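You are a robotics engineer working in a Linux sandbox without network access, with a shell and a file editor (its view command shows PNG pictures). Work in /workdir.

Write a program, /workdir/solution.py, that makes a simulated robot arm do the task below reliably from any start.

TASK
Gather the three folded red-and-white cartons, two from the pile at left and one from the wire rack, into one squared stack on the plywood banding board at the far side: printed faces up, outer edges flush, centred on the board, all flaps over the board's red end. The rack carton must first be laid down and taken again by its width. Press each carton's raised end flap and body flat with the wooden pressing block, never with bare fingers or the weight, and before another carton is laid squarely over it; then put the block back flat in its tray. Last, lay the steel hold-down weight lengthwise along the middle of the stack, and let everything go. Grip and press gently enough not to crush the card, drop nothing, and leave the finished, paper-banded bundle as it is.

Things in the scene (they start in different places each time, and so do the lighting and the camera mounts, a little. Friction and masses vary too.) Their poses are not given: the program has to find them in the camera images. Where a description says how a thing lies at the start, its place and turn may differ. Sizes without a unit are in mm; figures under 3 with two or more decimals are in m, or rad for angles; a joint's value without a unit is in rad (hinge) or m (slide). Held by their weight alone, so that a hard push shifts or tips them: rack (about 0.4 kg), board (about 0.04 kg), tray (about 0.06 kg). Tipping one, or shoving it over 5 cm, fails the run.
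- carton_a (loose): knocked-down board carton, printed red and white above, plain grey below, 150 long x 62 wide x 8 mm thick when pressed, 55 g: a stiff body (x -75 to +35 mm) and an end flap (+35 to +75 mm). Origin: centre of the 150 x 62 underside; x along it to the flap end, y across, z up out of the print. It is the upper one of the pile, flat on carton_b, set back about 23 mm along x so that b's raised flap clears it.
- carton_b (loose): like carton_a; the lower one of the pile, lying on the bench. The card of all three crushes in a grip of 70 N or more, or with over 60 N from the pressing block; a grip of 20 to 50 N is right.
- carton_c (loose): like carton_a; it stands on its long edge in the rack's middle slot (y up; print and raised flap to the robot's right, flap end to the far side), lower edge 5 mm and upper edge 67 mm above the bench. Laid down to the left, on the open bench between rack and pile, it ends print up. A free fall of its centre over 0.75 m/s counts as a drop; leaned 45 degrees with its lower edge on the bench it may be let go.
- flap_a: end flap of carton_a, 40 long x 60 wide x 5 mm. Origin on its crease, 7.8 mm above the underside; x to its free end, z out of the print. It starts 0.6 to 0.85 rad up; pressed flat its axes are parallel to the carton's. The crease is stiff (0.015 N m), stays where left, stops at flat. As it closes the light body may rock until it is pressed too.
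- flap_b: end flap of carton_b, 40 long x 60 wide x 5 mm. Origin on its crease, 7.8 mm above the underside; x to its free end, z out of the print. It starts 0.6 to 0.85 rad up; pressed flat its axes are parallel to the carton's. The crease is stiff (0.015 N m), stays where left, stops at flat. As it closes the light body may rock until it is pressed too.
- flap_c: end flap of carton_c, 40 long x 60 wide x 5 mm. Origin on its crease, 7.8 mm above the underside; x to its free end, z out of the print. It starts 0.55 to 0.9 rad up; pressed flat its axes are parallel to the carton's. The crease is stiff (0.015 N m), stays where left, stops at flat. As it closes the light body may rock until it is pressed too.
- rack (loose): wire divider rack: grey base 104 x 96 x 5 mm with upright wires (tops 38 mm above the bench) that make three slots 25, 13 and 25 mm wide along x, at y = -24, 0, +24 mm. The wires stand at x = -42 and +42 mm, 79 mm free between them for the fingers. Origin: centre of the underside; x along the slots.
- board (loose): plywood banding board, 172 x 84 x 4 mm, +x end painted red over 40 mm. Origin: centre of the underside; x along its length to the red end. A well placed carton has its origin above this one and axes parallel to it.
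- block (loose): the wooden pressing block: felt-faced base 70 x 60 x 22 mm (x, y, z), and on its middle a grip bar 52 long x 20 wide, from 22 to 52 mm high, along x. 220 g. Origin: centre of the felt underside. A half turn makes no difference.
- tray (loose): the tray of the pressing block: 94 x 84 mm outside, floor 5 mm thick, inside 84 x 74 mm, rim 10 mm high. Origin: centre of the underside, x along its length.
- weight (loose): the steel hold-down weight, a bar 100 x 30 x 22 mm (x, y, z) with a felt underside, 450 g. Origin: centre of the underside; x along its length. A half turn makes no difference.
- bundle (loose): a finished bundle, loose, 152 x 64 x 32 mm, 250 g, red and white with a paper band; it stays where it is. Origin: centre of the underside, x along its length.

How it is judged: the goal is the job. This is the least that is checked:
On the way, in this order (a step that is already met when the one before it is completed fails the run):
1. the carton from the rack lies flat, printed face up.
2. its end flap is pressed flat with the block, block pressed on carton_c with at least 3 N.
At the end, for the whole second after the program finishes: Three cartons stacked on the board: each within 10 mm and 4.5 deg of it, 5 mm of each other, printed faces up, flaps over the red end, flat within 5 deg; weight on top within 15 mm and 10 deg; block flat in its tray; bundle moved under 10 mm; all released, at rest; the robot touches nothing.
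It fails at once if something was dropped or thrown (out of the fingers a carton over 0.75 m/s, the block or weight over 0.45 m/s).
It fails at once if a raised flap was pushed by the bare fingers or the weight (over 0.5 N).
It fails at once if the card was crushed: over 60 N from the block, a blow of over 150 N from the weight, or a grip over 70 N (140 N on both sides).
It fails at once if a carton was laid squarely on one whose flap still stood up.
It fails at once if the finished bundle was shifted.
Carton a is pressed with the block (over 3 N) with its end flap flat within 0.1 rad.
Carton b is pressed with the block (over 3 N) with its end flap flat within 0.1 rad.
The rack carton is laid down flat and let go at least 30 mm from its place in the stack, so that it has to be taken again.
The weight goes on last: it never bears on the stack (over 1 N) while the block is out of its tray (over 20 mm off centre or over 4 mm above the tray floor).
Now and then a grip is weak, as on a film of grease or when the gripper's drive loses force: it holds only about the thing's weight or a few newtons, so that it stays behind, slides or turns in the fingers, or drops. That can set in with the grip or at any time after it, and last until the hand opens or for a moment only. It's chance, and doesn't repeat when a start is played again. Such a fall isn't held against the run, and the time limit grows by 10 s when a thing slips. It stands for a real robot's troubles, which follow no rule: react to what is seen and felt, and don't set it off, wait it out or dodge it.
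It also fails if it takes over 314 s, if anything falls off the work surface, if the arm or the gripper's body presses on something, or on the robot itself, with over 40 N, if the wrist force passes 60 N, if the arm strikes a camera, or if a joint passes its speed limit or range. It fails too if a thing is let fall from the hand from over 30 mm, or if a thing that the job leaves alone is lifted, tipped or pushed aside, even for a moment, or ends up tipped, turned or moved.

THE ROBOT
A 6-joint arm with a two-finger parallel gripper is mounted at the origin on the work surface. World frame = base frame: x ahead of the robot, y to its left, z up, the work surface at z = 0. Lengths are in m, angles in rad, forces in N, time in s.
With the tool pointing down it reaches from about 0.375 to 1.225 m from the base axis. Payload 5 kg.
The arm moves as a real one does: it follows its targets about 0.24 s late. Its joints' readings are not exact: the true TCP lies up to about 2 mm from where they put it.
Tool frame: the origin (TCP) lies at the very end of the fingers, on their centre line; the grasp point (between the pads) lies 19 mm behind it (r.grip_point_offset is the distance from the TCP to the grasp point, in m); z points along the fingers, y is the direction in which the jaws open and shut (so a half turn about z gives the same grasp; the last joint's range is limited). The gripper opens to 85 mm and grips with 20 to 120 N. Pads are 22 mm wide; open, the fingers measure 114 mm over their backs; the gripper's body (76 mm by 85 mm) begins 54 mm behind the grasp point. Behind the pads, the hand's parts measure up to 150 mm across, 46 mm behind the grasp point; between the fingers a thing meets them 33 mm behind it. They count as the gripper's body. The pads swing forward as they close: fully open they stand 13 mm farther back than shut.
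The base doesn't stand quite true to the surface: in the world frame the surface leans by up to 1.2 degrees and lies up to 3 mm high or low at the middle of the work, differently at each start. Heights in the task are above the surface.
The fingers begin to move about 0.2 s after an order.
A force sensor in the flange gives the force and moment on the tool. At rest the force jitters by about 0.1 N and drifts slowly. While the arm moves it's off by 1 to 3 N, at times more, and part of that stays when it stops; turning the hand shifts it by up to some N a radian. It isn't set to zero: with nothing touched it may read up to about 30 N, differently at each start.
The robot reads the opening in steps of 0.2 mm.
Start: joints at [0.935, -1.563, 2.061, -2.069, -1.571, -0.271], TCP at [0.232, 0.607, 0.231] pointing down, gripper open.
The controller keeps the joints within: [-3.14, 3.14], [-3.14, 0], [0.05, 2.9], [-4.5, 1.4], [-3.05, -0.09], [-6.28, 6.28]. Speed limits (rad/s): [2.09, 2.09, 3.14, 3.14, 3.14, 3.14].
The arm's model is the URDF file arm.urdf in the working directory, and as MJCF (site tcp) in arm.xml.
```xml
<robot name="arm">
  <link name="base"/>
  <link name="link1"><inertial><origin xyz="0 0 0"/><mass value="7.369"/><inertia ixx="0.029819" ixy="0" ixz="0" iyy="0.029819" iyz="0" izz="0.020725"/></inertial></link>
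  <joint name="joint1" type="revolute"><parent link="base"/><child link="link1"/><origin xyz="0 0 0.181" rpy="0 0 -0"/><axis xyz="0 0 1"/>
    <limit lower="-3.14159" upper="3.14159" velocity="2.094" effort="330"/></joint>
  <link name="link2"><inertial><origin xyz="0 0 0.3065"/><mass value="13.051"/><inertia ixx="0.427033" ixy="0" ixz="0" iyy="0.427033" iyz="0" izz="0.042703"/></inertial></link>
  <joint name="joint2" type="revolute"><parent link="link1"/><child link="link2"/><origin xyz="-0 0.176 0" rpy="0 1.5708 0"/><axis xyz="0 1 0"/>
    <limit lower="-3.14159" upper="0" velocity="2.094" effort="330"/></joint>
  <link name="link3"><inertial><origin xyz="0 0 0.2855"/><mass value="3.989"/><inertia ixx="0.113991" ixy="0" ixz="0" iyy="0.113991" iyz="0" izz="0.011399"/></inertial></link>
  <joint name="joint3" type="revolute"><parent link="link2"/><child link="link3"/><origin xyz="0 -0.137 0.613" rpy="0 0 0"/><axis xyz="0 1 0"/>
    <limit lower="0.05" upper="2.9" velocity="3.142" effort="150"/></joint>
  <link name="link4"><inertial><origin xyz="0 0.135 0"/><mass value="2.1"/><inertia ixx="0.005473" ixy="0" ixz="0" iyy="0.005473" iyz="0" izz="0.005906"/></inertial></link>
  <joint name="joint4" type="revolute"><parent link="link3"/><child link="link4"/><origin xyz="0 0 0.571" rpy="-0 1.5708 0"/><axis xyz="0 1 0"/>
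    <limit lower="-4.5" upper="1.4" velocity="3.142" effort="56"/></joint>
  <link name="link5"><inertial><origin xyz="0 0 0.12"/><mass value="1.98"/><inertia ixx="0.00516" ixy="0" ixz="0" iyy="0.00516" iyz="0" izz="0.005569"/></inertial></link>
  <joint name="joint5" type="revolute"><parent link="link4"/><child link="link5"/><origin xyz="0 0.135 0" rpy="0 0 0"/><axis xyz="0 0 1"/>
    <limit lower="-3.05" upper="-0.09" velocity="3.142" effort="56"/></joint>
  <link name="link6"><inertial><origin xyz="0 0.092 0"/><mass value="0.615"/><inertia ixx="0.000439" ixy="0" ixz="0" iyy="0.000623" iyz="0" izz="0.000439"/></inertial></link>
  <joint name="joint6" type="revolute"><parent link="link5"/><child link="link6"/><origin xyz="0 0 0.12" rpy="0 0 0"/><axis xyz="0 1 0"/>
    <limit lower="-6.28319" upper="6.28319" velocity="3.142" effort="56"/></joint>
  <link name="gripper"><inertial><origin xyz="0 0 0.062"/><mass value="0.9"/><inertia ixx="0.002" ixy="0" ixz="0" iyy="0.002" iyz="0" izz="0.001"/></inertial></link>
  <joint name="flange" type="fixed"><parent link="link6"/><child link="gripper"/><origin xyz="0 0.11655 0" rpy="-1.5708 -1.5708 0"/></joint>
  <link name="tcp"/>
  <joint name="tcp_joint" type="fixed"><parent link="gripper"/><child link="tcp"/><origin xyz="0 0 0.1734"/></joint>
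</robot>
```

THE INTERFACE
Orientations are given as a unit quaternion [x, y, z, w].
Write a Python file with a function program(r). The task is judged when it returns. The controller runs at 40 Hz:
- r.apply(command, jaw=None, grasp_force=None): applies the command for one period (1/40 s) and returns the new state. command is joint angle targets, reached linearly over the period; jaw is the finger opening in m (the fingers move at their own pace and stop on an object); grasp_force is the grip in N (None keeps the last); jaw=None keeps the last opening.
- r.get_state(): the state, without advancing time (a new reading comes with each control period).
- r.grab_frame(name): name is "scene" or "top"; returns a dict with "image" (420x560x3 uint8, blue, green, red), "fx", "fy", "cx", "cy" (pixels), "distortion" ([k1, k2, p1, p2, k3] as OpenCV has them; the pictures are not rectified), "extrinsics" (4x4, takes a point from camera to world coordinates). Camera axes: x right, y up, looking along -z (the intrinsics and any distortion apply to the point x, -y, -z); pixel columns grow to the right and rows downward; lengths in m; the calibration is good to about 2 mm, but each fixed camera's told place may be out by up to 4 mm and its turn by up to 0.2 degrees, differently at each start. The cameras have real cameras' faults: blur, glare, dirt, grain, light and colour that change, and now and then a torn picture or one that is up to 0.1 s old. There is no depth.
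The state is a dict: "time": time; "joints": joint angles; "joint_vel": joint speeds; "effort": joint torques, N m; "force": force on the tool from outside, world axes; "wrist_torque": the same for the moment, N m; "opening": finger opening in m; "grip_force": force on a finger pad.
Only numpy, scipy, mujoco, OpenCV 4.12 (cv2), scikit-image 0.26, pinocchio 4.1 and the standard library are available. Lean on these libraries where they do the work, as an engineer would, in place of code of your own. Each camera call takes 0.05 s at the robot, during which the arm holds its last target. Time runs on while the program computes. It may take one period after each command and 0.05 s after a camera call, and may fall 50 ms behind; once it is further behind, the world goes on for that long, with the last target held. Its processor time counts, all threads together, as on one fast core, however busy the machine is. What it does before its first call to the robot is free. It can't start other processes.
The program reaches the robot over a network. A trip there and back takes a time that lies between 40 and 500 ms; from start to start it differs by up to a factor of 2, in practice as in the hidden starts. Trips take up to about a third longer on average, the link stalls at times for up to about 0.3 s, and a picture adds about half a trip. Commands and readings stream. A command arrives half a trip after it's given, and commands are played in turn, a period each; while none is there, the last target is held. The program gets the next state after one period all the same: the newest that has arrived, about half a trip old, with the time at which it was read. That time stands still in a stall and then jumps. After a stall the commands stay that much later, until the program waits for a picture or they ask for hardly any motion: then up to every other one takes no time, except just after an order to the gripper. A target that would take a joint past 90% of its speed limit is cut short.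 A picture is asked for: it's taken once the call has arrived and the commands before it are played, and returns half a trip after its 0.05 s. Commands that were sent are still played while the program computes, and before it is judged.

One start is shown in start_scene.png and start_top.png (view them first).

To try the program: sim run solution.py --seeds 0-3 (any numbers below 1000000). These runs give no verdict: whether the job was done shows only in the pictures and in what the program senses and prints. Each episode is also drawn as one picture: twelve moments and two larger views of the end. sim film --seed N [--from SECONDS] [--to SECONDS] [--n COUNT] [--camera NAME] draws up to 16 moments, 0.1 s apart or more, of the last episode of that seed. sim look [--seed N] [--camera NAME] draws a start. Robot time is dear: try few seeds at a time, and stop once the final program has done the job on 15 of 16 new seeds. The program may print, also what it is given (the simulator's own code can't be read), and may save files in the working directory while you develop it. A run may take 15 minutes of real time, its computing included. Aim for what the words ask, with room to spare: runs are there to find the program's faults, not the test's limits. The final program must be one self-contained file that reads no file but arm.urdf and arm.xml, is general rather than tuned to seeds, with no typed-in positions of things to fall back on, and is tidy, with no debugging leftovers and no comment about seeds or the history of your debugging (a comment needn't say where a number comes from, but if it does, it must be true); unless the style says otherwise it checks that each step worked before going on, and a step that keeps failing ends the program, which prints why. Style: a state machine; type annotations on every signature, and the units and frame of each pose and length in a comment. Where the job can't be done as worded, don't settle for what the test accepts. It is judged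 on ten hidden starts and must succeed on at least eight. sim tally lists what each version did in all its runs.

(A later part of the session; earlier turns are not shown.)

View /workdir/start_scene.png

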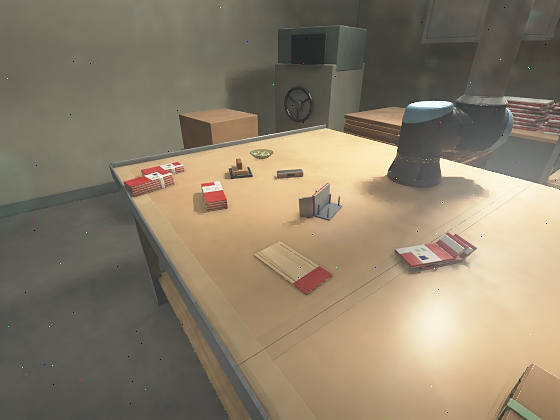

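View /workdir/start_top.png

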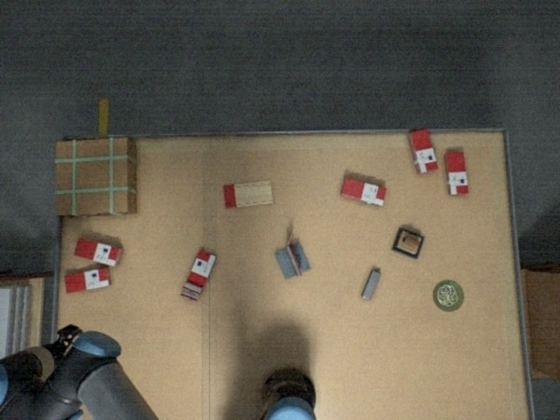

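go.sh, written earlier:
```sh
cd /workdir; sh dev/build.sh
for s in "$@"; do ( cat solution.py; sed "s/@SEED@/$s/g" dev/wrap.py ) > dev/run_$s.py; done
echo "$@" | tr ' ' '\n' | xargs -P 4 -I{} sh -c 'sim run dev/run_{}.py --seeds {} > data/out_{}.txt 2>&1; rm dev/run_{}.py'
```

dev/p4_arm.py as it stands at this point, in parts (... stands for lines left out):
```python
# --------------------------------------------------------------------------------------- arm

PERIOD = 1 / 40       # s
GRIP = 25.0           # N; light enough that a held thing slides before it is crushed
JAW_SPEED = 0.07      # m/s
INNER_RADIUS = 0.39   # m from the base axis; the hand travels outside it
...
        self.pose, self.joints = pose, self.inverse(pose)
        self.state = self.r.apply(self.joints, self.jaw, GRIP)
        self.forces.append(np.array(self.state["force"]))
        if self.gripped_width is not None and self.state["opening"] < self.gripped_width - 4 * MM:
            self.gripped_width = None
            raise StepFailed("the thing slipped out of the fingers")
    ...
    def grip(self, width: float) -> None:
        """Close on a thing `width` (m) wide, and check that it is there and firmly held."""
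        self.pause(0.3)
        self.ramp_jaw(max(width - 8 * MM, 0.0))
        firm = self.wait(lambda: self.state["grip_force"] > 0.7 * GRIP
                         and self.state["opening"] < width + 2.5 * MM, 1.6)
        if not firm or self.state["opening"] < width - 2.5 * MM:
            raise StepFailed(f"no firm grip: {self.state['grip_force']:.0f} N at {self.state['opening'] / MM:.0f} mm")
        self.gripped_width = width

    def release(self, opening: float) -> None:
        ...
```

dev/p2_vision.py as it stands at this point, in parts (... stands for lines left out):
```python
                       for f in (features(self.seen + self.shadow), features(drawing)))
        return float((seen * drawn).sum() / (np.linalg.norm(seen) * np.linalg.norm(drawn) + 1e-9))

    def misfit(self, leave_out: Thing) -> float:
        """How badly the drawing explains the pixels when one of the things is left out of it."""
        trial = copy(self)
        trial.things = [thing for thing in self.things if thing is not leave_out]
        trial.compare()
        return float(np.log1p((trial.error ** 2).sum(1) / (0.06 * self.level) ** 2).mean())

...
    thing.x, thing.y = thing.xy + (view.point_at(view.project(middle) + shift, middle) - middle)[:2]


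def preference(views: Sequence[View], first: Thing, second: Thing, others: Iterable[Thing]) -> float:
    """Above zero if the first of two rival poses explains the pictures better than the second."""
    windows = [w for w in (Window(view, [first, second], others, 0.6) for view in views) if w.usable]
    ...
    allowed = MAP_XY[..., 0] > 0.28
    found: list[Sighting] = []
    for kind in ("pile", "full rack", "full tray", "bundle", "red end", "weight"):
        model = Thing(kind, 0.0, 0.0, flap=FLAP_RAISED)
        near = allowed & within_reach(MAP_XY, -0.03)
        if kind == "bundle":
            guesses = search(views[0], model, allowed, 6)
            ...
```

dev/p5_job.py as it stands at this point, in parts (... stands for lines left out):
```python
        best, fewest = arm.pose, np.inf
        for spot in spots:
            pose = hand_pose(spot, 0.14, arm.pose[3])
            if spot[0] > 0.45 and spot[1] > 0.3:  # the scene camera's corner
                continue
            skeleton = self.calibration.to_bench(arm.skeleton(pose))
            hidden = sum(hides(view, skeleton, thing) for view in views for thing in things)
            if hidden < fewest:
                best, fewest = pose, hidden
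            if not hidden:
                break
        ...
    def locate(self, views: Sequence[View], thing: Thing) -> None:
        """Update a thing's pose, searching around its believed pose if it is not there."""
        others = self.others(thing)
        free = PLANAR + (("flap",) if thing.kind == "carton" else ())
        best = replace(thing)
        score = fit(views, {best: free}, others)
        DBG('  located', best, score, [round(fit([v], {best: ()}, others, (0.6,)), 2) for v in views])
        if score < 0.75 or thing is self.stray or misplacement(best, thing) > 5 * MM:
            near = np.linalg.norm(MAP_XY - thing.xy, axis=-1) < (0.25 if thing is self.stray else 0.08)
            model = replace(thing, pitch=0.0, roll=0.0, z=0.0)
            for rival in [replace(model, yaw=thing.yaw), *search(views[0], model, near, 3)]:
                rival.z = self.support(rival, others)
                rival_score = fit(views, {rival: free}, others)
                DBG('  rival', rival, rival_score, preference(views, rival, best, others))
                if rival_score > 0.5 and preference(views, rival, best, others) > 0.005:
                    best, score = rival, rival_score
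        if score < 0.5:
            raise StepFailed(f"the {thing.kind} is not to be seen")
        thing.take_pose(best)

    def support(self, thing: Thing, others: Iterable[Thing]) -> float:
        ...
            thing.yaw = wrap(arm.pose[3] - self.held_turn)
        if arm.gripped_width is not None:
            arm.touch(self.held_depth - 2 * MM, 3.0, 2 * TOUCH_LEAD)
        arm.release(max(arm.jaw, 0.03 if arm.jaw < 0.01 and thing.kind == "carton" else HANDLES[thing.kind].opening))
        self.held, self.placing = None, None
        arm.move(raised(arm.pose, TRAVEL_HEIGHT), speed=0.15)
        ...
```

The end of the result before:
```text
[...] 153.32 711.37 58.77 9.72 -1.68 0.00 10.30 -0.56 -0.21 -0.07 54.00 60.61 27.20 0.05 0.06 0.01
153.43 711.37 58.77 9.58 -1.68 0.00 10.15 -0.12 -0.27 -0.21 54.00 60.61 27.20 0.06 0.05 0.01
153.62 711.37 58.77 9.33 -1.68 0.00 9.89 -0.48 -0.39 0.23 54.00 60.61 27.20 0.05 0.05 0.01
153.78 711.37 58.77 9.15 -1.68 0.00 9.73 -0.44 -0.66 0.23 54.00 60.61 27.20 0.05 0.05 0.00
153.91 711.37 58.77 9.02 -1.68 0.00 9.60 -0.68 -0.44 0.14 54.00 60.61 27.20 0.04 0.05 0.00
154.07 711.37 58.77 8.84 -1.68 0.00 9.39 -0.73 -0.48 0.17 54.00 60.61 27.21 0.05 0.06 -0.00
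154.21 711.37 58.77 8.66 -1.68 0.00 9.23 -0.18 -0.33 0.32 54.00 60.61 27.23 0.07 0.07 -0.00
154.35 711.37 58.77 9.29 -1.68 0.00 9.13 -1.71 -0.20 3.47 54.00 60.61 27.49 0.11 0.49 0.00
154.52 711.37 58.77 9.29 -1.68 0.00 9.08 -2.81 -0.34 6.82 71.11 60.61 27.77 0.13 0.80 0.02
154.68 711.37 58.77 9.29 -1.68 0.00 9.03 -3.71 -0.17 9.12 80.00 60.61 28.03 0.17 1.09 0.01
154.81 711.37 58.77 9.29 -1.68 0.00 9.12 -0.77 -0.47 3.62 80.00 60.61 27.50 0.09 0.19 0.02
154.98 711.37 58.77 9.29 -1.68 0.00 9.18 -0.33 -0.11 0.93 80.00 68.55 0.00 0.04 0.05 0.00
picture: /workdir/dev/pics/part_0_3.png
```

```bash
cd /workdir/dev; rm -rf pics; python - <<'E'
s=open('p4_arm.py').read()
s=s.replace("GRIP = 25.0 ","GRIP = 22.0 ")
s=s.replace("self.gripped_width - 4 * MM","self.gripped_width - 1.5 * MM")
s=s.replace('''        self.ramp_jaw(max(width - 8 * MM, 0.0))
''','''        self.ramp_jaw(width - 4 * MM)  # no farther, or they would close over a thing that slips out
''').replace('''        if not firm or self.state["opening"] < width - 2.5 * MM:''','''        if not firm or self.state["opening"] < width - 2.8 * MM:''').replace("        self.gripped_width = width\n","        self.gripped_width = width - 1.3 * MM\n")
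s=s.replace('''self.gripped_width = width - 1.3 * MM''','''self.gripped_width = width''').replace("self.gripped_width - 1.5 * MM","self.gripped_width - 2.8 * MM")
open('p4_arm.py','w').write(s)
s=open('p2_vision.py').read()
s=s.replace('''    def misfit(self, leave_out: Thing) -> float:
        """How badly the drawing explains the pixels when one of the things is left out of it."""
        trial = copy(self)
        trial.things = [thing for thing in self.things if thing is not leave_out]
''','''    def misfit(self, chosen: Thing) -> float:
        """How badly the drawing explains the pixels when only one of the subjects is in it."""
        trial = copy(self)
        trial.things = [thing for thing in self.things if thing is chosen or thing not in self.subjects]
''')
i=s.index('def preference'); j=s.index('CELL = ')
s=s[:i]+'''def best_of(views: Sequence[View], rivals: Sequence[Thing], others: Iterable[Thing]) -> Thing:
    """Which of several rival poses of one thing explains the pictures best."""
    windows = [w for w in (Window(view, rivals, others, 0.6) for view in views) if w.usable]
    return min(rivals, key=lambda rival: sum(window.misfit(rival) for window in windows))


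def fit_lying(views: Sequence[View], thing: Thing, others: Iterable[Thing], free: Sequence[str] = PLANAR) -> float:
    """Like `fit`, for one thing. A flap's angle is scanned, as edge-on it would mislead a fit."""
    score = fit(views, {thing: free}, others)
    if thing.kind == "carton":
        thing.flap = best_of(views, [replace(thing, flap=flap) for flap in np.arange(0, 0.95, 0.1)], others).flap
        score = fit(views, {thing: free}, others, (0.6,))
    return score


'''+s[j:]
s=s.replace('''        model = Thing(kind, 0.0, 0.0, flap=FLAP_RAISED)
''','''        model = Thing(kind, 0.0, 0.0, flap=FLAP_RAISED if kind in ("pile", "full rack") else 0.0)
''')
open('p2_vision.py','w').write(s)
s=open('p5_job.py').read()
i=s.index('        free = PLANAR + (("flap",) if thing.kind == "carton"'); j=s.index('        if score < 0.5:')
s=s[:i]+'''        best = replace(thing)
        score = fit_lying(views, best, others)
        DBG('  located', best, score, [round(fit([v], {best: ()}, others, (0.6,)), 2) for v in views])
        if score < 0.75 or thing is self.stray or misplacement(best, thing) > 8 * MM:
            near = np.linalg.norm(MAP_XY - thing.xy, axis=-1) < (0.25 if thing is self.stray else 0.08)
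            model = replace(thing, pitch=0.0, roll=0.0, z=0.0)
            scores = {best: score}
            for rival in [replace(model, yaw=thing.yaw), *search(views[0], model, near, 3)]:
                rival.z = self.support(rival, others)
                scores[rival] = fit_lying(views, rival, others)
                DBG('  rival', rival, scores[rival])
            best = best_of(views, [rival for rival in scores if scores[rival] > 0.5] or [best], others)
            score = scores[best]
            DBG('  chose', best)
'''+s[j:]
s=s.replace('''            if spot[0] > 0.45 and spot[1] > 0.3:  # the scene camera's corner
                continue
            skeleton = self.calibration.to_bench(arm.skeleton(pose))
''','''            skeleton = self.calibration.to_bench(arm.skeleton(pose))
            if min(np.linalg.norm(skeleton - view.place, axis=1).min() for view in views) < 0.35:
                continue
''')
s=s.replace('''max(arm.jaw, 0.03 if arm.jaw < 0.01 and''','''max(arm.jaw, 0.03 if arm.jaw < 0.04 and''')
open('p5_job.py','w').write(s)
E
time sh go.sh 0 1 2 4 5 6 7 8; cd ../data; for s in 0 1 2 4 5 6 7 8; do grep -v -e LOOK -e units -e ' cal ' -e '^1 run' -e 'printed' out_$s.txt | cut -c1-260; done
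```

```text
seed 0: ran (216.29 s, 4.22 s of it while the program computed)
  peaks (forces smoothed over 0.04 s; joint_speed as a share of its limit): {'wrist_N': 28.8, 'joint_speed': 0.71}
    0.0 SURVEY None
    0.0 GAUGE None
    19.4 touch [445. 190.] 9.19 -1.44
    30.5 touch [790.  20.] 7.73 2.47
    40.8 touch [ 450. -200.] 5.94 1.15
    41.9 parts carton(483.2 301.1 8.0 y-170.4 p0.0 r0.0 f0.90) carton(465.7 296.1 0.0 y-169.2 p0.0 r0.0 f0.73) block(525.2 -475.8 5.0 y112.0 p0.0 r0.0 f0.00) tray(526.2 -479.9 0.0 y112.0 p0.0 r0.0 f0.00) carton(588.6 76.5 36.0 y0.1 p0.0 r90.0 f0.34)
    41.9 LAY_DOWN carton(588.6 76.5 36.0 y0.1 p0.0 r90.0 f0.34)
    LAY_DOWN: the thing slipped out of the fingers
    47.6 LET_GO None
    50.5   located carton(586.9 72.7 36.0 y0.9 p0.0 r90.0 f0.30) 0.78 [0.75, 0.79]
    50.5   rival carton(591.8 75.6 38.0 y3.2 p0.0 r0.0 f0.00) 0.21
    50.5   rival carton(492.9 305.1 16.0 y-170.3 p0.0 r0.0 f0.80) 0.83
    50.5   rival carton(718.3 68.8 4.0 y95.6 p0.0 r0.0 f0.40) 0.60
    50.5   rival carton(704.5 116.1 0.0 y-84.8 p0.0 r0.0 f0.10) 0.47
    50.5   chose carton(586.9 72.7 36.0 y0.9 p0.0 r90.0 f0.30)
    50.5 LAY_DOWN carton(586.9 72.7 36.0 y0.9 p0.0 r90.0 f0.30)
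    64.8   lean 1.35
    69.9   located carton(670.2 207.1 0.0 y-1.8 p0.0 r0.0 f0.00) 0.87 [0.94, 0.8]
    69.9 STACK carton(483.2 301.1 8.0 y-170.4 p0.0 r0.0 f0.90)
    86.0   set down -0.46
    89.0   located carton(463.1 297.5 0.0 y-169.8 p0.0 r0.0 f0.90) 0.95 [0.92, 0.98]
    89.0   located carton(708.4 15.7 4.0 y94.1 p0.0 r0.0 f0.80) 0.91 [0.84, 0.98]
    89.0 miss [-1.27 -1.08] -0.95 shift [-1.04  1.78  0.  ]
    89.0 TAKE_BLOCK None
    95.3 PRESS carton(670.2 207.1 0.0 y-1.8 p0.0 r0.0 f0.00)
    106.7   press flap -0.25
    110.4   press body 0.05
    110.4 PRESS carton(463.1 297.5 0.0 y-169.8 p0.0 r0.0 f0.90)
    117.9   press flap 0.01
    121.5   press body 0.07
    121.5 PRESS carton(708.4 15.7 4.0 y94.1 p0.0 r0.0 f0.80)
    131.1   press flap -0.18
    134.7   press body 0.07
    134.7 RETURN_BLOCK None
    141.1   set down 0.52
    144.0   located block(523.8 -476.7 5.0 y111.8 p0.0 r0.0 f0.00) 0.90 [0.89, 0.9]
    144.0   located carton(670.4 207.4 0.0 y-1.6 p0.0 r0.0 f0.00) 0.97 [0.95, 0.98]
    144.0   located carton(463.1 297.6 0.0 y-169.9 p0.0 r0.0 f0.00) 0.95 [0.93, 0.96]
    144.0   located carton(708.8 15.5 4.0 y94.5 p0.0 r0.0 f0.00) 0.90 [0.82, 0.98]
    144.0 STACK carton(708.8 15.5 4.0 y94.5 p0.0 r0.0 f0.00)
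    155.7   set down 0.35
    158.8   located carton(707.3 16.8 4.0 y95.2 p0.0 r0.0 f0.00) 0.86 [0.74, 0.98]
    158.8 miss [-0.08 -0.07] 0.18 shift [-1.08  1.8   0.  ]
    158.8 STACK carton(463.1 297.6 0.0 y-169.9 p0.0 r0.0 f0.00)
    174.5   set down -0.12
    177.4   located carton(707.3 16.6 12.0 y94.4 p0.0 r0.0 f0.00) 0.86 [0.74, 0.98]
    177.4 miss [-0.25 -0.01] -0.80 shift [-1.07  1.94  0.  ]
    177.4 STACK carton(670.4 207.4 0.0 y-1.6 p0.0 r0.0 f0.00)
    190.2   set down 0.34
    193.1   located carton(707.2 18.0 20.0 y94.7 p0.0 r0.0 f0.00) 0.87 [0.77, 0.98]
    193.1 miss [ 1.2  -0.06] -0.45 shift [-0.81  1.43  0.  ]
    193.1 WEIGH_DOWN None
    209.1   set down -0.13
    212.0   located weight(708.6 16.5 28.0 y95.1 p0.0 r0.0 f0.00) 0.73 [0.68, 0.78]
    212.0   rival weight(708.6 16.5 28.0 y95.1 p0.0 r0.0 f0.00) 0.73
    212.0   rival weight(714.6 16.2 28.0 y77.8 p0.0 r0.0 f0.00) 0.69
    212.0   rival weight(670.0 57.5 28.0 y-1.9 p0.0 r0.0 f0.00) 0.39
    212.0   rival weight(703.9 40.5 4.0 y13.1 p0.0 r0.0 f0.00) 0.40
    212.0   chose weight(708.6 16.5 28.0 y95.1 p0.0 r0.0 f0.00)
    Done: the cartons are pressed, stacked and weighed down.
seed 0 drawn, picture: /workdir/pics/film_54_0.png
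seed 1: ran (191.39 s, 3.08 s of it while the program computed)
  peaks (forces smoothed over 0.04 s; joint_speed as a share of its limit): {'wrist_N': 24.59, 'joint_speed': 0.77}
    0.0 SURVEY None
    0.0 GAUGE None
    13.3 touch [455. 215.] 8.94 1.63
    23.8 touch [665.  55.] 5.98 -1.03
    33.2 touch [ 390. -295.] 8.26 3.05
    34.4 parts carton(442.9 362.2 8.0 y74.0 p0.0 r0.0 f0.74) carton(449.7 387.0 0.0 y75.7 p0.0 r0.0 f0.73) block(489.9 -462.2 5.0 y77.3 p0.0 r0.0 f0.00) tray(491.0 -465.0 0.0 y79.6 p0.0 r0.0 f0.00) carton(517.4 -136.4 36.0 y-29.2 p0.0 r90.0 f0.67)
    34.4 LAY_DOWN carton(517.4 -136.4 36.0 y-29.2 p0.0 r90.0 f0.67)
    47.5   lean 0.20
    52.4   located carton(560.0 210.1 0.0 y-1.6 p0.0 r0.0 f0.60) 0.97 [0.96, 0.98]
    52.4 STACK carton(442.9 362.2 8.0 y74.0 p0.0 r0.0 f0.74)
    64.7   set down 0.19
    67.5   located carton(448.2 386.8 0.0 y75.7 p0.0 r0.0 f0.70) 0.95 [0.95, 0.96]
    67.5   located carton(592.5 37.9 4.0 y106.3 p0.0 r0.0 f0.70) 0.97 [0.97, 0.97]
    67.5 miss [-0.02 -1.71] -0.05 shift [-0.97 -1.38  0.  ]
    67.5 TAKE_BLOCK None
    73.4 PRESS carton(560.0 210.1 0.0 y-1.6 p0.0 r0.0 f0.60)
    85.2   press flap -0.15
    88.3   press body 0.04
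    88.3 PRESS carton(448.2 386.8 0.0 y75.7 p0.0 r0.0 f0.70)
    95.1   press flap 0.20
    98.3   press body -0.05
    98.3 PRESS carton(592.5 37.9 4.0 y106.3 p0.0 r0.0 f0.70)
    107.1   press flap -0.35
    110.2   press body 0.10
    110.2 RETURN_BLOCK None
    118.4   set down 0.40
    121.0   located block(489.1 -464.6 5.0 y78.2 p0.0 r0.0 f0.00) 0.90 [0.88, 0.91]
    121.0   located carton(560.0 210.1 0.0 y-1.5 p0.0 r0.0 f0.00) 0.98 [0.97, 0.99]
    121.0   located carton(448.6 387.1 0.0 y75.6 p0.0 r0.0 f0.00) 0.96 [0.96, 0.96]
    121.0   located carton(593.4 37.6 4.0 y106.6 p0.0 r0.0 f0.00) 0.98 [0.97, 0.98]
    121.0 STACK carton(593.4 37.6 4.0 y106.6 p0.0 r0.0 f0.00)
    130.4   set down 0.36
    133.2   located carton(591.4 37.6 4.0 y106.4 p0.0 r0.0 f0.00) 0.98 [0.97, 0.98]
    133.2 miss [ 0.   -0.47] 0.04 shift [-1.17 -1.58  0.  ]
    133.2 STACK carton(448.6 387.1 0.0 y75.6 p0.0 r0.0 f0.00)
    STACK: the thing slipped out of the fingers
    139.6 LET_GO None
    143.1   located carton(447.3 387.3 0.0 y75.1 p0.0 r0.0 f0.00) 0.97 [0.96, 0.97]
    143.1   rival carton(447.3 387.3 0.0 y75.1 p0.0 r0.0 f0.00) 0.97
    143.1   rival carton(568.9 215.7 8.0 y-1.6 p0.0 r0.0 f0.90) 0.82
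    143.1   rival carton(447.3 387.3 0.0 y75.1 p0.0 r0.0 f0.00) 0.97
    143.1   rival carton(495.3 622.8 32.0 y-34.5 p0.0 r0.0 f0.40) 0.55
    143.1   chose carton(447.3 387.3 0.0 y75.1 p0.0 r0.0 f0.00)
    143.1 STACK carton(447.3 387.3 0.0 y75.1 p0.0 r0.0 f0.00)
    154.9   set down 0.10
    157.6   located carton(591.4 38.1 12.0 y106.5 p0.0 r0.0 f0.00) 0.98 [0.97, 0.98]
    157.6 miss [ 0.51 -0.24] 0.05 shift [-1.   -2.23  0.  ]
    157.6 STACK carton(560.0 210.1 0.0 y-1.5 p0.0 r0.0 f0.00)
    169.0   set down 0.32
    171.7   located carton(590.9 39.3 20.0 y106.1 p0.0 r0.0 f0.00) 0.97 [0.97, 0.98]
    171.7 miss [ 1.79 -0.09] -0.36 shift [-0.65 -3.49  0.  ]
    171.7 WEIGH_DOWN None
    185.7   set down 0.03
    188.4   located weight(592.5 36.5 28.0 y106.8 p0.0 r0.0 f0.00) 0.85 [0.89, 0.82]
    Done: the cartons are pressed, stacked and weighed down.
seed 1 drawn, picture: /workdir/pics/film_53_1.png
seed 2: ran (185.11 s, 2.4 s of it while the program computed)
  peaks (forces smoothed over 0.04 s; joint_speed as a share of its limit): {'wrist_N': 32.35, 'joint_speed': 0.74}
    0.0 SURVEY None
    0.0 GAUGE None
    15.6 touch [545. 330.] 9.00 -0.43
    25.6 touch [775.   5.] 6.97 1.23
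    37.4 touch [ 375. -235.] 8.34 0.79
    38.6 parts carton(525.0 453.3 8.0 y-140.2 p0.0 r0.0 f0.78) carton(509.0 439.6 0.0 y-139.6 p0.0 r0.0 f0.73) block(499.8 -458.0 5.0 y99.4 p0.0 r0.0 f0.00) tray(500.4 -463.4 0.0 y99.0 p0.0 r0.0 f0.00) carton(462.7 -4.1 36.0 y-23.8 p0.0 r90.0 f0.47)
    38.6 LAY_DOWN carton(462.7 -4.1 36.0 y-23.8 p0.0 r90.0 f0.47)
    51.5   lean 0.07
    56.4   located carton(478.2 209.0 0.0 y-1.6 p0.0 r0.0 f0.20) 0.93 [0.95, 0.9]
    56.4 STACK carton(525.0 453.3 8.0 y-140.2 p0.0 r0.0 f0.78)
    70.0   set down 0.18
    72.8   located carton(509.5 440.5 0.0 y-138.6 p0.0 r0.0 f0.80) 0.95 [0.97, 0.93]
    72.8   located carton(695.4 10.2 4.0 y99.6 p0.0 r0.0 f0.80) 0.97 [0.97, 0.98]
    72.8 miss [ 3.42 -3.11] -0.18 shift [-2.76 -1.07  0.  ]
    72.8 TAKE_BLOCK None
    78.7 PRESS carton(478.2 209.0 0.0 y-1.6 p0.0 r0.0 f0.20)
    88.3   press flap -0.51
    91.5   press body 0.02
    91.5 PRESS carton(509.5 440.5 0.0 y-138.6 p0.0 r0.0 f0.80)
    98.3   press flap 0.20
    101.5   press body 0.12
    101.5 PRESS carton(695.4 10.2 4.0 y99.6 p0.0 r0.0 f0.80)
    110.3   press flap -0.30
    113.4   press body 0.10
    113.4 RETURN_BLOCK None
    119.2   set down 0.58
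    122.0   located block(501.6 -462.7 5.0 y99.1 p0.0 r0.0 f0.00) 0.82 [0.74, 0.89]
    122.0   located carton(479.1 209.2 0.0 y-1.4 p0.0 r0.0 f0.00) 0.98 [0.97, 0.99]
    122.0   located carton(509.7 440.5 0.0 y-138.5 p0.0 r0.0 f0.00) 0.97 [0.97, 0.97]
    122.0   located carton(696.0 10.0 4.0 y99.6 p0.0 r0.0 f0.00) 0.98 [0.97, 0.99]
    122.0 STACK carton(696.0 10.0 4.0 y99.6 p0.0 r0.0 f0.00)
    132.1   set down 0.32
    134.9   located carton(693.3 6.4 4.0 y99.9 p0.0 r0.0 f0.00) 0.98 [0.97, 0.99]
    134.9 miss [ 0.04 -0.4 ] 0.07 shift [-3.   -1.02  0.  ]
    134.9 STACK carton(509.7 440.5 0.0 y-138.5 p0.0 r0.0 f0.00)
    148.1   set down 0.16
    151.0   located carton(693.5 6.5 12.0 y99.4 p0.0 r0.0 f0.00) 0.98 [0.97, 0.98]
    151.0 miss [ 0.04 -0.21] -0.49 shift [-3.1 -1.   0. ]
    151.0 STACK carton(479.1 209.2 0.0 y-1.4 p0.0 r0.0 f0.00)
    163.3   set down 0.45
    166.1   located carton(693.3 7.4 20.0 y99.7 p0.0 r0.0 f0.00) 0.98 [0.97, 0.98]
    166.1 miss [ 0.98 -0.12] -0.18 shift [-2.87 -1.33  0.  ]
    166.1 WEIGH_DOWN None
    178.9   set down -0.00
    181.6   located weight(693.2 7.8 28.0 y98.4 p0.0 r0.0 f0.00) 0.89 [0.93, 0.84]
    Done: the cartons are pressed, stacked and weighed down.
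seed 2 drawn, picture: /workdir/pics/film_55_2.png
seed 4: ran (183.43 s, 3.3 s of it while the program computed)
  peaks (forces smoothed over 0.04 s; joint_speed as a share of its limit): {'wrist_N': 32.71, 'joint_speed': 0.8}
    0.0 SURVEY None
    0.0 GAUGE None
    15.3 touch [505. 250.] 8.89 1.13
    24.7 touch [700. 100.] 5.31 0.41
    33.2 touch [ 405. -135.] 6.82 3.14
    34.4 parts carton(486.4 359.9 8.0 y29.2 p0.0 r0.0 f0.76) carton(506.0 368.7 0.0 y28.8 p0.0 r0.0 f0.73) block(554.8 -292.2 5.0 y110.0 p0.0 r0.0 f0.00) tray(556.7 -292.3 0.0 y111.7 p0.0 r0.0 f0.00) carton(472.4 20.9 36.0 y-24.2 p0.0 r90.0 f0.23)
    34.4 LAY_DOWN carton(472.4 20.9 36.0 y-24.2 p0.0 r90.0 f0.23)
    46.7   lean 0.77
    51.7   located carton(468.6 146.8 0.0 y-1.3 p0.0 r0.0 f0.40) 0.94 [0.97, 0.91]
    51.7 STACK carton(486.4 359.9 8.0 y29.2 p0.0 r0.0 f0.76)
    65.0   set down 0.32
    68.0   located carton(504.9 367.6 0.0 y29.0 p0.0 r0.0 f0.00) 0.88 [0.95, 0.82]
    68.0   located carton(626.2 118.1 4.0 y77.0 p0.0 r0.0 f0.00) 0.88 [0.94, 0.82]
    68.0 miss [-0.02  0.17] -0.39 shift [0.17 0.17 0.  ]
    68.0 TAKE_BLOCK None
    74.1 PRESS carton(468.6 146.8 0.0 y-1.3 p0.0 r0.0 f0.40)
    85.3   press flap -0.22
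    88.6   press body 0.02
    88.6 PRESS carton(504.9 367.6 0.0 y29.0 p0.0 r0.0 f0.00)
    95.8   press flap 0.13
    99.3   press body 0.01
    99.3 PRESS carton(626.2 118.1 4.0 y77.0 p0.0 r0.0 f0.00)
    107.9   press flap -0.17
    111.4   press body 0.08
    111.4 RETURN_BLOCK None
    116.8   set down 0.43
    119.6   located block(554.0 -293.2 5.0 y111.6 p0.0 r0.0 f0.00) 0.76 [0.66, 0.86]
    119.6   located carton(469.4 146.8 0.0 y-1.2 p0.0 r0.0 f0.00) 0.95 [0.95, 0.95]
    119.6   located carton(505.5 367.9 0.0 y28.9 p0.0 r0.0 f0.00) 0.94 [0.97, 0.91]
    119.6   located carton(626.6 118.5 4.0 y77.2 p0.0 r0.0 f0.00) 0.97 [0.96, 0.97]
    119.6 STACK carton(505.5 367.9 0.0 y28.9 p0.0 r0.0 f0.00)
    STACK: the thing slipped out of the fingers
    129.6 LET_GO None
    133.1   located carton(504.8 368.5 0.0 y28.9 p0.0 r0.0 f0.00) 0.94 [0.96, 0.93]
    133.1   rival carton(504.8 368.5 0.0 y28.9 p0.0 r0.0 f0.00) 0.94
    133.1   rival carton(504.8 368.5 0.0 y28.9 p0.0 r0.0 f0.00) 0.94
    133.1   rival carton(470.7 146.0 8.0 y-1.9 p0.0 r0.0 f0.60) 0.80
    133.1   rival carton(485.0 615.6 32.0 y-58.8 p0.0 r0.0 f0.90) 0.37
    133.1   chose carton(504.8 368.5 0.0 y28.9 p0.0 r0.0 f0.00)
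    133.1 STACK carton(504.8 368.5 0.0 y28.9 p0.0 r0.0 f0.00)
    146.2   set down 0.27
    149.2   located carton(626.1 118.8 12.0 y77.0 p0.0 r0.0 f0.00) 0.97 [0.97, 0.97]
    149.2 miss [0.18 0.53] -0.19 shift [0.49 0.29 0.  ]
    149.2 STACK carton(469.4 146.8 0.0 y-1.2 p0.0 r0.0 f0.00)
    160.8   set down 0.42
    163.6   located carton(626.6 118.5 20.0 y76.7 p0.0 r0.0 f0.00) 0.97 [0.97, 0.97]
    163.6 miss [-0.04 -0.  ] -0.51 shift [0.49 0.32 0.  ]
    163.6 WEIGH_DOWN None
    177.1   set down -0.00
    179.9   located weight(626.8 122.2 28.0 y77.7 p0.0 r0.0 f0.00) 0.89 [0.92, 0.88]
    Done: the cartons are pressed, stacked and weighed down.
seed 4 drawn, picture: /workdir/pics/film_56_4.png
seed 5: ran (196.93 s, 2.32 s of it while the program computed)
  peaks (forces smoothed over 0.04 s; joint_speed as a share of its limit): {'wrist_N': 32.28, 'joint_speed': 0.73}
    0.0 SURVEY None
    0.0 GAUGE None
    18.0 touch [465. 330.] 9.40 -1.23
    29.8 touch [715.  20.] 6.96 0.17
    42.8 touch [ 410. -170.] 7.44 -0.60
    44.0 parts carton(479.1 432.1 8.0 y167.4 p0.0 r0.0 f0.74) carton(456.5 435.2 0.0 y170.2 p0.0 r0.0 f0.73) block(560.7 -293.8 5.0 y109.2 p0.0 r0.0 f0.00) tray(559.2 -296.0 0.0 y107.9 p0.0 r0.0 f0.00) carton(480.1 -35.4 36.0 y-24.2 p0.0 r90.0 f0.96)
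    44.0 LAY_DOWN carton(480.1 -35.4 36.0 y-24.2 p0.0 r90.0 f0.96)
    57.1   lean 0.59
    62.0   located carton(456.8 198.0 0.0 y-1.8 p0.0 r0.0 f0.80) 0.97 [0.96, 0.97]
    62.0 STACK carton(479.1 432.1 8.0 y167.4 p0.0 r0.0 f0.74)
    76.2   set down 0.19
    79.1   located carton(456.3 436.7 0.0 y170.2 p0.0 r0.0 f0.70) 0.95 [0.92, 0.97]
    79.1   located carton(645.5 36.0 4.0 y74.3 p0.0 r0.0 f0.70) 0.97 [0.96, 0.97]
    79.1 miss [ 3.49 -2.65] -0.50 shift [-2.66 -0.17  0.  ]
    79.1 TAKE_BLOCK None
    84.4 PRESS carton(456.8 198.0 0.0 y-1.8 p0.0 r0.0 f0.80)
    96.8   press flap -0.29
    100.4   press body 0.01
    100.4 PRESS carton(456.3 436.7 0.0 y170.2 p0.0 r0.0 f0.70)
    107.6   press flap 0.27
    111.0   press body -0.01
    111.0 PRESS carton(645.5 36.0 4.0 y74.3 p0.0 r0.0 f0.70)
    119.3   press flap -0.24
    122.7   press body 0.08
    122.7 RETURN_BLOCK None
    128.0   set down 0.39
    130.7   located block(558.0 -294.4 5.0 y107.3 p0.0 r0.0 f0.00) 0.86 [0.9, 0.81]
    130.7   located carton(456.7 198.2 0.0 y-1.5 p0.0 r0.0 f0.00) 0.97 [0.96, 0.98]
    130.7   located carton(456.1 436.8 0.0 y170.2 p0.0 r0.0 f0.00) 0.93 [0.89, 0.96]
    130.7   located carton(646.1 35.7 4.0 y74.8 p0.0 r0.0 f0.00) 0.97 [0.96, 0.98]
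    130.7 STACK carton(646.1 35.7 4.0 y74.8 p0.0 r0.0 f0.00)
    140.7   set down 0.38
    143.7   located carton(641.8 33.4 4.0 y74.6 p0.0 r0.0 f0.00) 0.98 [0.97, 0.98]
    143.7 miss [0.05 0.19] -0.14 shift [-2.58 -0.26  0.  ]
    143.7 STACK carton(456.1 436.8 0.0 y170.2 p0.0 r0.0 f0.00)
    158.2   set down 0.13
    161.1   located carton(641.8 33.6 12.0 y74.3 p0.0 r0.0 f0.00) 0.98 [0.97, 0.98]
    161.1 miss [0.11 0.13] -0.33 shift [-2.56 -0.38  0.  ]
    161.1 STACK carton(456.7 198.2 0.0 y-1.5 p0.0 r0.0 f0.00)
    172.7   set down 0.41
    175.6   located carton(642.2 33.7 20.0 y74.2 p0.0 r0.0 f0.00) 0.97 [0.97, 0.98]
    175.6 miss [ 0.39 -0.25] -0.40 shift [-2.59 -0.56  0.  ]
    175.6 WEIGH_DOWN None
    190.3   set down -0.31
    193.2   located weight(643.0 35.1 28.0 y75.2 p0.0 r0.0 f0.00) 0.84 [0.87, 0.81]
    Done: the cartons are pressed, stacked and weighed down.
seed 5 drawn, picture: /workdir/pics/film_57_5.png
seed 6: ran (187.63 s, 2.74 s of it while the program computed)
  peaks (forces smoothed over 0.04 s; joint_speed as a share of its limit): {'wrist_N': 26.23, 'joint_speed': 0.77}
    0.0 SURVEY None
    0.0 GAUGE None
    13.0 touch [405. 280.] 9.22 3.16
    24.8 touch [ 705. -120.] 6.94 -0.42
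    34.4 touch [ 440. -245.] 7.34 1.61
    35.5 parts carton(394.0 390.5 8.0 y-12.2 p0.0 r0.0 f0.66) carton(420.1 386.0 0.0 y-11.0 p0.0 r0.0 f0.73) block(589.3 -346.2 5.0 y108.1 p0.0 r0.0 f0.00) tray(592.8 -349.4 0.0 y107.2 p0.0 r0.0 f0.00) carton(509.5 -103.1 36.0 y-10.4 p0.0 r90.0 f0.45)
    35.5 LAY_DOWN carton(509.5 -103.1 36.0 y-10.4 p0.0 r90.0 f0.45)
    47.8   lean 0.55
    52.9   located carton(448.4 136.8 0.0 y-1.3 p0.0 r0.0 f0.60) 0.97 [0.97, 0.97]
    52.9 STACK carton(394.0 390.5 8.0 y-12.2 p0.0 r0.0 f0.66)
    66.4   set down 0.26
    69.2   located carton(420.0 386.8 0.0 y-12.1 p0.0 r0.0 f0.80) 0.94 [0.98, 0.9]
    69.2   located carton(629.3 -125.7 4.0 y89.8 p0.0 r0.0 f0.70) 0.97 [0.96, 0.97]
    69.2 miss [-0.63 -2.57] -0.38 shift [-2.31 -1.28  0.  ]
    69.2 TAKE_BLOCK None
    74.3 PRESS carton(448.4 136.8 0.0 y-1.3 p0.0 r0.0 f0.60)
    85.8   press flap -0.23
    89.1   press body -0.02
    89.1 PRESS carton(420.0 386.8 0.0 y-12.1 p0.0 r0.0 f0.80)
    96.2   press flap 0.22
    99.4   press body 0.12
    99.4 PRESS carton(629.3 -125.7 4.0 y89.8 p0.0 r0.0 f0.70)
    109.3   press flap -0.23
    112.6   press body 0.05
    112.6 RETURN_BLOCK None
    117.3   set down 0.24
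    120.0   located block(591.4 -349.6 5.0 y107.2 p0.0 r0.0 f0.00) 0.78 [0.7, 0.85]
    120.0   located carton(448.8 136.9 0.0 y-1.4 p0.0 r0.0 f0.00) 0.98 [0.98, 0.98]
    120.0   located carton(420.4 386.9 0.0 y-12.2 p0.0 r0.0 f0.00) 0.94 [0.98, 0.9]
    120.0   located carton(629.5 -126.3 4.0 y89.9 p0.0 r0.0 f0.00) 0.97 [0.97, 0.97]
    120.0 STACK carton(629.5 -126.3 4.0 y89.9 p0.0 r0.0 f0.00)
    130.5   set down 0.34
    133.3   located carton(626.8 -125.3 4.0 y90.3 p0.0 r0.0 f0.00) 0.97 [0.96, 0.98]
    133.3 miss [-0.25  0.01] 0.13 shift [-2.3  -1.28  0.  ]
    133.3 STACK carton(420.4 386.9 0.0 y-12.2 p0.0 r0.0 f0.00)
    148.4   set down 0.21
    151.2   located carton(627.1 -126.4 12.0 y90.0 p0.0 r0.0 f0.00) 0.97 [0.97, 0.98]
    151.2 miss [-1.09 -0.32] -0.34 shift [-2.53 -0.81  0.  ]
    151.2 STACK carton(448.8 136.9 0.0 y-1.4 p0.0 r0.0 f0.00)
    164.3   set down 0.49
    167.0   located carton(627.0 -126.4 20.0 y89.7 p0.0 r0.0 f0.00) 0.97 [0.97, 0.98]
    167.0 miss [-1.07 -0.22] -0.61 shift [-2.76 -0.46  0.  ]
    167.0 WEIGH_DOWN None
    181.2   set down -0.16
    184.0   located weight(627.1 -122.2 28.0 y90.6 p0.0 r0.0 f0.00) 0.89 [0.95, 0.85]
    Done: the cartons are pressed, stacked and weighed down.
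seed 6 drawn, picture: /workdir/pics/film_58_6.png
seed 7: ran (179.45 s, 2.95 s of it while the program computed)
  peaks (forces smoothed over 0.04 s; joint_speed as a share of its limit): {'wrist_N': 36.53, 'joint_speed': 0.84}
    0.0 SURVEY None
    0.0 GAUGE None
    13.9 touch [515. 255.] 8.58 0.78
    22.9 touch [795.  35.] 6.07 1.01
    34.1 touch [ 385. -155.] 6.40 -1.13
    GAUGE: the hand bumped into something
    34.4 GAUGE None
    35.3 parts carton(490.9 418.7 8.0 y-74.1 p0.0 r0.0 f0.58) carton(493.8 400.6 0.0 y-76.5 p0.0 r0.0 f0.73) block(350.9 -303.2 5.0 y109.0 p0.0 r0.0 f0.00) tray(348.6 -301.8 0.0 y109.1 p0.0 r0.0 f0.00) carton(576.0 -24.7 36.0 y8.2 p0.0 r90.0 f0.65)
    35.3 LAY_DOWN carton(576.0 -24.7 36.0 y8.2 p0.0 r90.0 f0.65)
    47.0   lean 0.67
    51.9   located carton(540.7 167.0 0.0 y-1.6 p0.0 r0.0 f0.60) 0.97 [0.95, 0.98]
    51.9 STACK carton(490.9 418.7 8.0 y-74.1 p0.0 r0.0 f0.58)
    65.8   set down -0.32
    68.7   located carton(493.9 398.9 0.0 y-76.8 p0.0 r0.0 f0.80) 0.97 [0.98, 0.97]
    68.7   located carton(718.3 45.2 4.0 y75.1 p0.0 r0.0 f0.20) 0.94 [0.95, 0.92]
    68.7 miss [-0.02 -0.62] 0.40 shift [-0.59  0.01  0.  ]
    68.7 TAKE_BLOCK None
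    74.0 PRESS carton(540.7 167.0 0.0 y-1.6 p0.0 r0.0 f0.60)
    81.5   press flap 1.14
    84.7   press body 0.01
    84.7 PRESS carton(493.9 398.9 0.0 y-76.8 p0.0 r0.0 f0.80)
    91.2   press flap 0.46
    94.2   press body 0.37
    94.2 PRESS carton(718.3 45.2 4.0 y75.1 p0.0 r0.0 f0.20)
    102.6   press flap -0.60
    105.9   press body -0.22
    105.9 RETURN_BLOCK None
    115.2   set down -1.05
    117.8   located block(350.8 -300.9 5.0 y109.9 p0.0 r0.0 f0.00) 0.72 [0.55, 0.89]
    117.8   rival block(350.8 -300.9 5.0 y109.9 p0.0 r0.0 f0.00) 0.72
    117.8   rival block(328.0 -311.5 10.0 y111.8 p0.0 r0.0 f0.00) 0.59
    117.8   rival block(388.7 -286.9 10.0 y111.0 p0.0 r0.0 f0.00) 0.55
    117.8   rival block(382.1 -266.8 10.0 y113.6 p0.0 r0.0 f0.00) 0.60
    117.8   chose block(350.8 -300.9 5.0 y109.9 p0.0 r0.0 f0.00)
    117.8   located carton(541.0 167.2 0.0 y-1.3 p0.0 r0.0 f0.00) 0.98 [0.96, 0.99]
    117.8   located carton(494.6 399.0 0.0 y-76.6 p0.0 r0.0 f0.00) 0.97 [0.97, 0.97]
    117.8   located carton(719.1 45.3 4.0 y74.7 p0.0 r0.0 f0.00) 0.98 [0.97, 0.98]
    117.8 STACK carton(494.6 399.0 0.0 y-76.6 p0.0 r0.0 f0.00)
    133.7   set down -0.31
    136.4   located carton(719.6 45.4 12.0 y74.2 p0.0 r0.0 f0.00) 0.98 [0.97, 0.98]
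    136.4 miss [ 0.19 -0.48] -0.49 shift [-0.88 -0.05  0.  ]
    136.4 STACK carton(541.0 167.2 0.0 y-1.3 p0.0 r0.0 f0.00)
    148.3   set down 0.39
    151.0   located carton(719.3 45.4 20.0 y74.3 p0.0 r0.0 f0.00) 0.97 [0.96, 0.98]
    151.0 miss [ 0.13 -0.26] -0.42 shift [-0.96 -0.1   0.  ]
    151.0 WEIGH_DOWN None
    WEIGH_DOWN: the thing slipped out of the fingers
    158.0 LET_GO None
    161.3   located weight(504.9 -445.6 0.0 y44.2 p0.0 r0.0 f0.00) 0.94 [0.96, 0.92]
    161.3   rival weight(504.9 -445.6 0.0 y44.2 p0.0 r0.0 f0.00) 0.94
    161.3   rival weight(505.0 -445.6 0.0 y44.2 p0.0 r0.0 f0.00) 0.94
    161.3   rival weight(370.1 -307.6 10.0 y109.5 p0.0 r0.0 f0.00) 0.25
    161.3   rival weight(323.3 -282.8 10.0 y49.1 p0.0 r0.0 f0.00) 0.34
    161.3   chose weight(504.9 -445.6 0.0 y44.2 p0.0 r0.0 f0.00)
    161.3 WEIGH_DOWN None
    173.7   set down 1.25
    176.4   located weight(718.2 45.9 28.0 y74.5 p0.0 r0.0 f0.00) 0.89 [0.94, 0.83]
    Done: the cartons are pressed, stacked and weighed down.
seed 7 drawn, picture: /workdir/pics/film_59_7.png
seed 8: ran (202.58 s, 3.38 s of it while the program computed)
  peaks (forces smoothed over 0.04 s; joint_speed as a share of its limit): {'wrist_N': 27.87, 'joint_speed': 0.73}
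    0.0 SURVEY None
    0.0 GAUGE None
    15.0 touch [510. 225.] 8.93 0.96
    26.1 touch [700.   0.] 6.58 -0.73
    36.6 touch [ 425. -235.] 7.85 1.32
    37.7 parts carton(517.7 334.0 8.0 y162.8 p0.0 r0.0 f0.79) carton(495.3 340.8 0.0 y162.4 p0.0 r0.0 f0.73) block(568.8 -383.6 5.0 y83.5 p0.0 r0.0 f0.00) tray(570.0 -379.3 0.0 y85.2 p0.0 r0.0 f0.00) carton(500.4 -84.7 36.0 y-16.0 p0.0 r90.0 f0.03)
    37.7 LAY_DOWN carton(500.4 -84.7 36.0 y-16.0 p0.0 r90.0 f0.03)
    50.0   lean 0.60
    54.8   located carton(466.5 138.3 0.0 y-1.2 p0.0 r0.0 f0.50) 0.94 [0.97, 0.92]
    54.8 STACK carton(517.7 334.0 8.0 y162.8 p0.0 r0.0 f0.79)
    68.1   set down 0.24
    70.9   located carton(495.3 343.4 0.0 y162.4 p0.0 r0.0 f0.80) 0.96 [0.96, 0.96]
    70.9   located carton(624.0 3.4 4.0 y82.7 p0.0 r0.0 f0.80) 0.90 [0.97, 0.82]
    70.9 miss [ 2.99 -2.32] 0.49 shift [-2.32 -0.54  0.  ]
    70.9 TAKE_BLOCK None
    76.5 PRESS carton(466.5 138.3 0.0 y-1.2 p0.0 r0.0 f0.50)
    87.9   press flap -0.18
    91.2   press body 0.05
    91.2 PRESS carton(495.3 343.4 0.0 y162.4 p0.0 r0.0 f0.80)
    97.8   press flap 0.31
    101.0   press body -0.05
    101.0 PRESS carton(624.0 3.4 4.0 y82.7 p0.0 r0.0 f0.80)
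    108.4   press flap -0.11
    111.7   press body -0.01
    111.7 RETURN_BLOCK None
    119.0   set down 0.45
    121.6   located block(568.7 -387.8 5.0 y79.9 p0.0 r0.0 f0.00) 0.83 [0.79, 0.83]
    121.6   rival block(568.7 -387.8 5.0 y79.9 p0.0 r0.0 f0.00) 0.83
    121.6   rival block(571.5 -354.8 10.0 y49.5 p0.0 r0.0 f0.00) 0.64
    121.6   rival block(572.0 -392.0 10.0 y-25.6 p0.0 r0.0 f0.00) 0.62
    121.6   rival block(500.4 -335.7 0.0 y146.1 p0.0 r0.0 f0.00) 0.51
    121.6   chose block(568.7 -387.8 5.0 y79.9 p0.0 r0.0 f0.00)
    121.6   located carton(467.0 138.4 0.0 y-1.1 p0.0 r0.0 f0.00) 0.94 [0.96, 0.92]
    121.6   located carton(495.4 343.5 0.0 y162.3 p0.0 r0.0 f0.00) 0.96 [0.96, 0.95]
    121.6   located carton(624.7 3.1 4.0 y82.8 p0.0 r0.0 f0.00) 0.93 [0.97, 0.89]
    121.6 TAKE_BLOCK None
    128.7 RETURN_BLOCK None
    132.0   set down 0.19
    134.6   located block(568.4 -379.9 5.0 y83.2 p0.0 r0.0 f0.00) 0.82 [0.72, 0.84]
    134.6 STACK carton(624.7 3.1 4.0 y82.8 p0.0 r0.0 f0.00)
    145.1   set down 0.34
    147.9   located carton(621.3 0.5 4.0 y82.2 p0.0 r0.0 f0.00) 0.93 [0.97, 0.89]
    147.9 miss [-0.22 -0.04] -0.00 shift [-2.34 -0.52  0.  ]
    147.9 STACK carton(495.4 343.5 0.0 y162.3 p0.0 r0.0 f0.00)
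    162.0   set down 0.14
    164.7   located carton(622.0 0.4 12.0 y82.1 p0.0 r0.0 f0.00) 0.93 [0.98, 0.88]
    164.7 miss [-0.07 -0.66] -0.10 shift [-2.58 -0.18  0.  ]
    164.7 STACK carton(467.0 138.4 0.0 y-1.1 p0.0 r0.0 f0.00)
    178.1   set down 0.43
    180.8   located carton(621.4 -1.3 20.0 y82.0 p0.0 r0.0 f0.00) 0.93 [0.97, 0.89]
    180.8 miss [-1.77 -0.37] -0.18 shift [-2.94  0.76  0.  ]
    180.8 WEIGH_DOWN None
    196.3   set down 0.02
    199.0   located weight(621.4 1.7 28.0 y82.3 p0.0 r0.0 f0.00) 0.92 [0.94, 0.9]
    Done: the cartons are pressed, stacked and weighed down.
seed 8 drawn, picture: /workdir/pics/film_60_8.png

real	11m12.669s
user	0m0.511s
sys	0m0.134s
```

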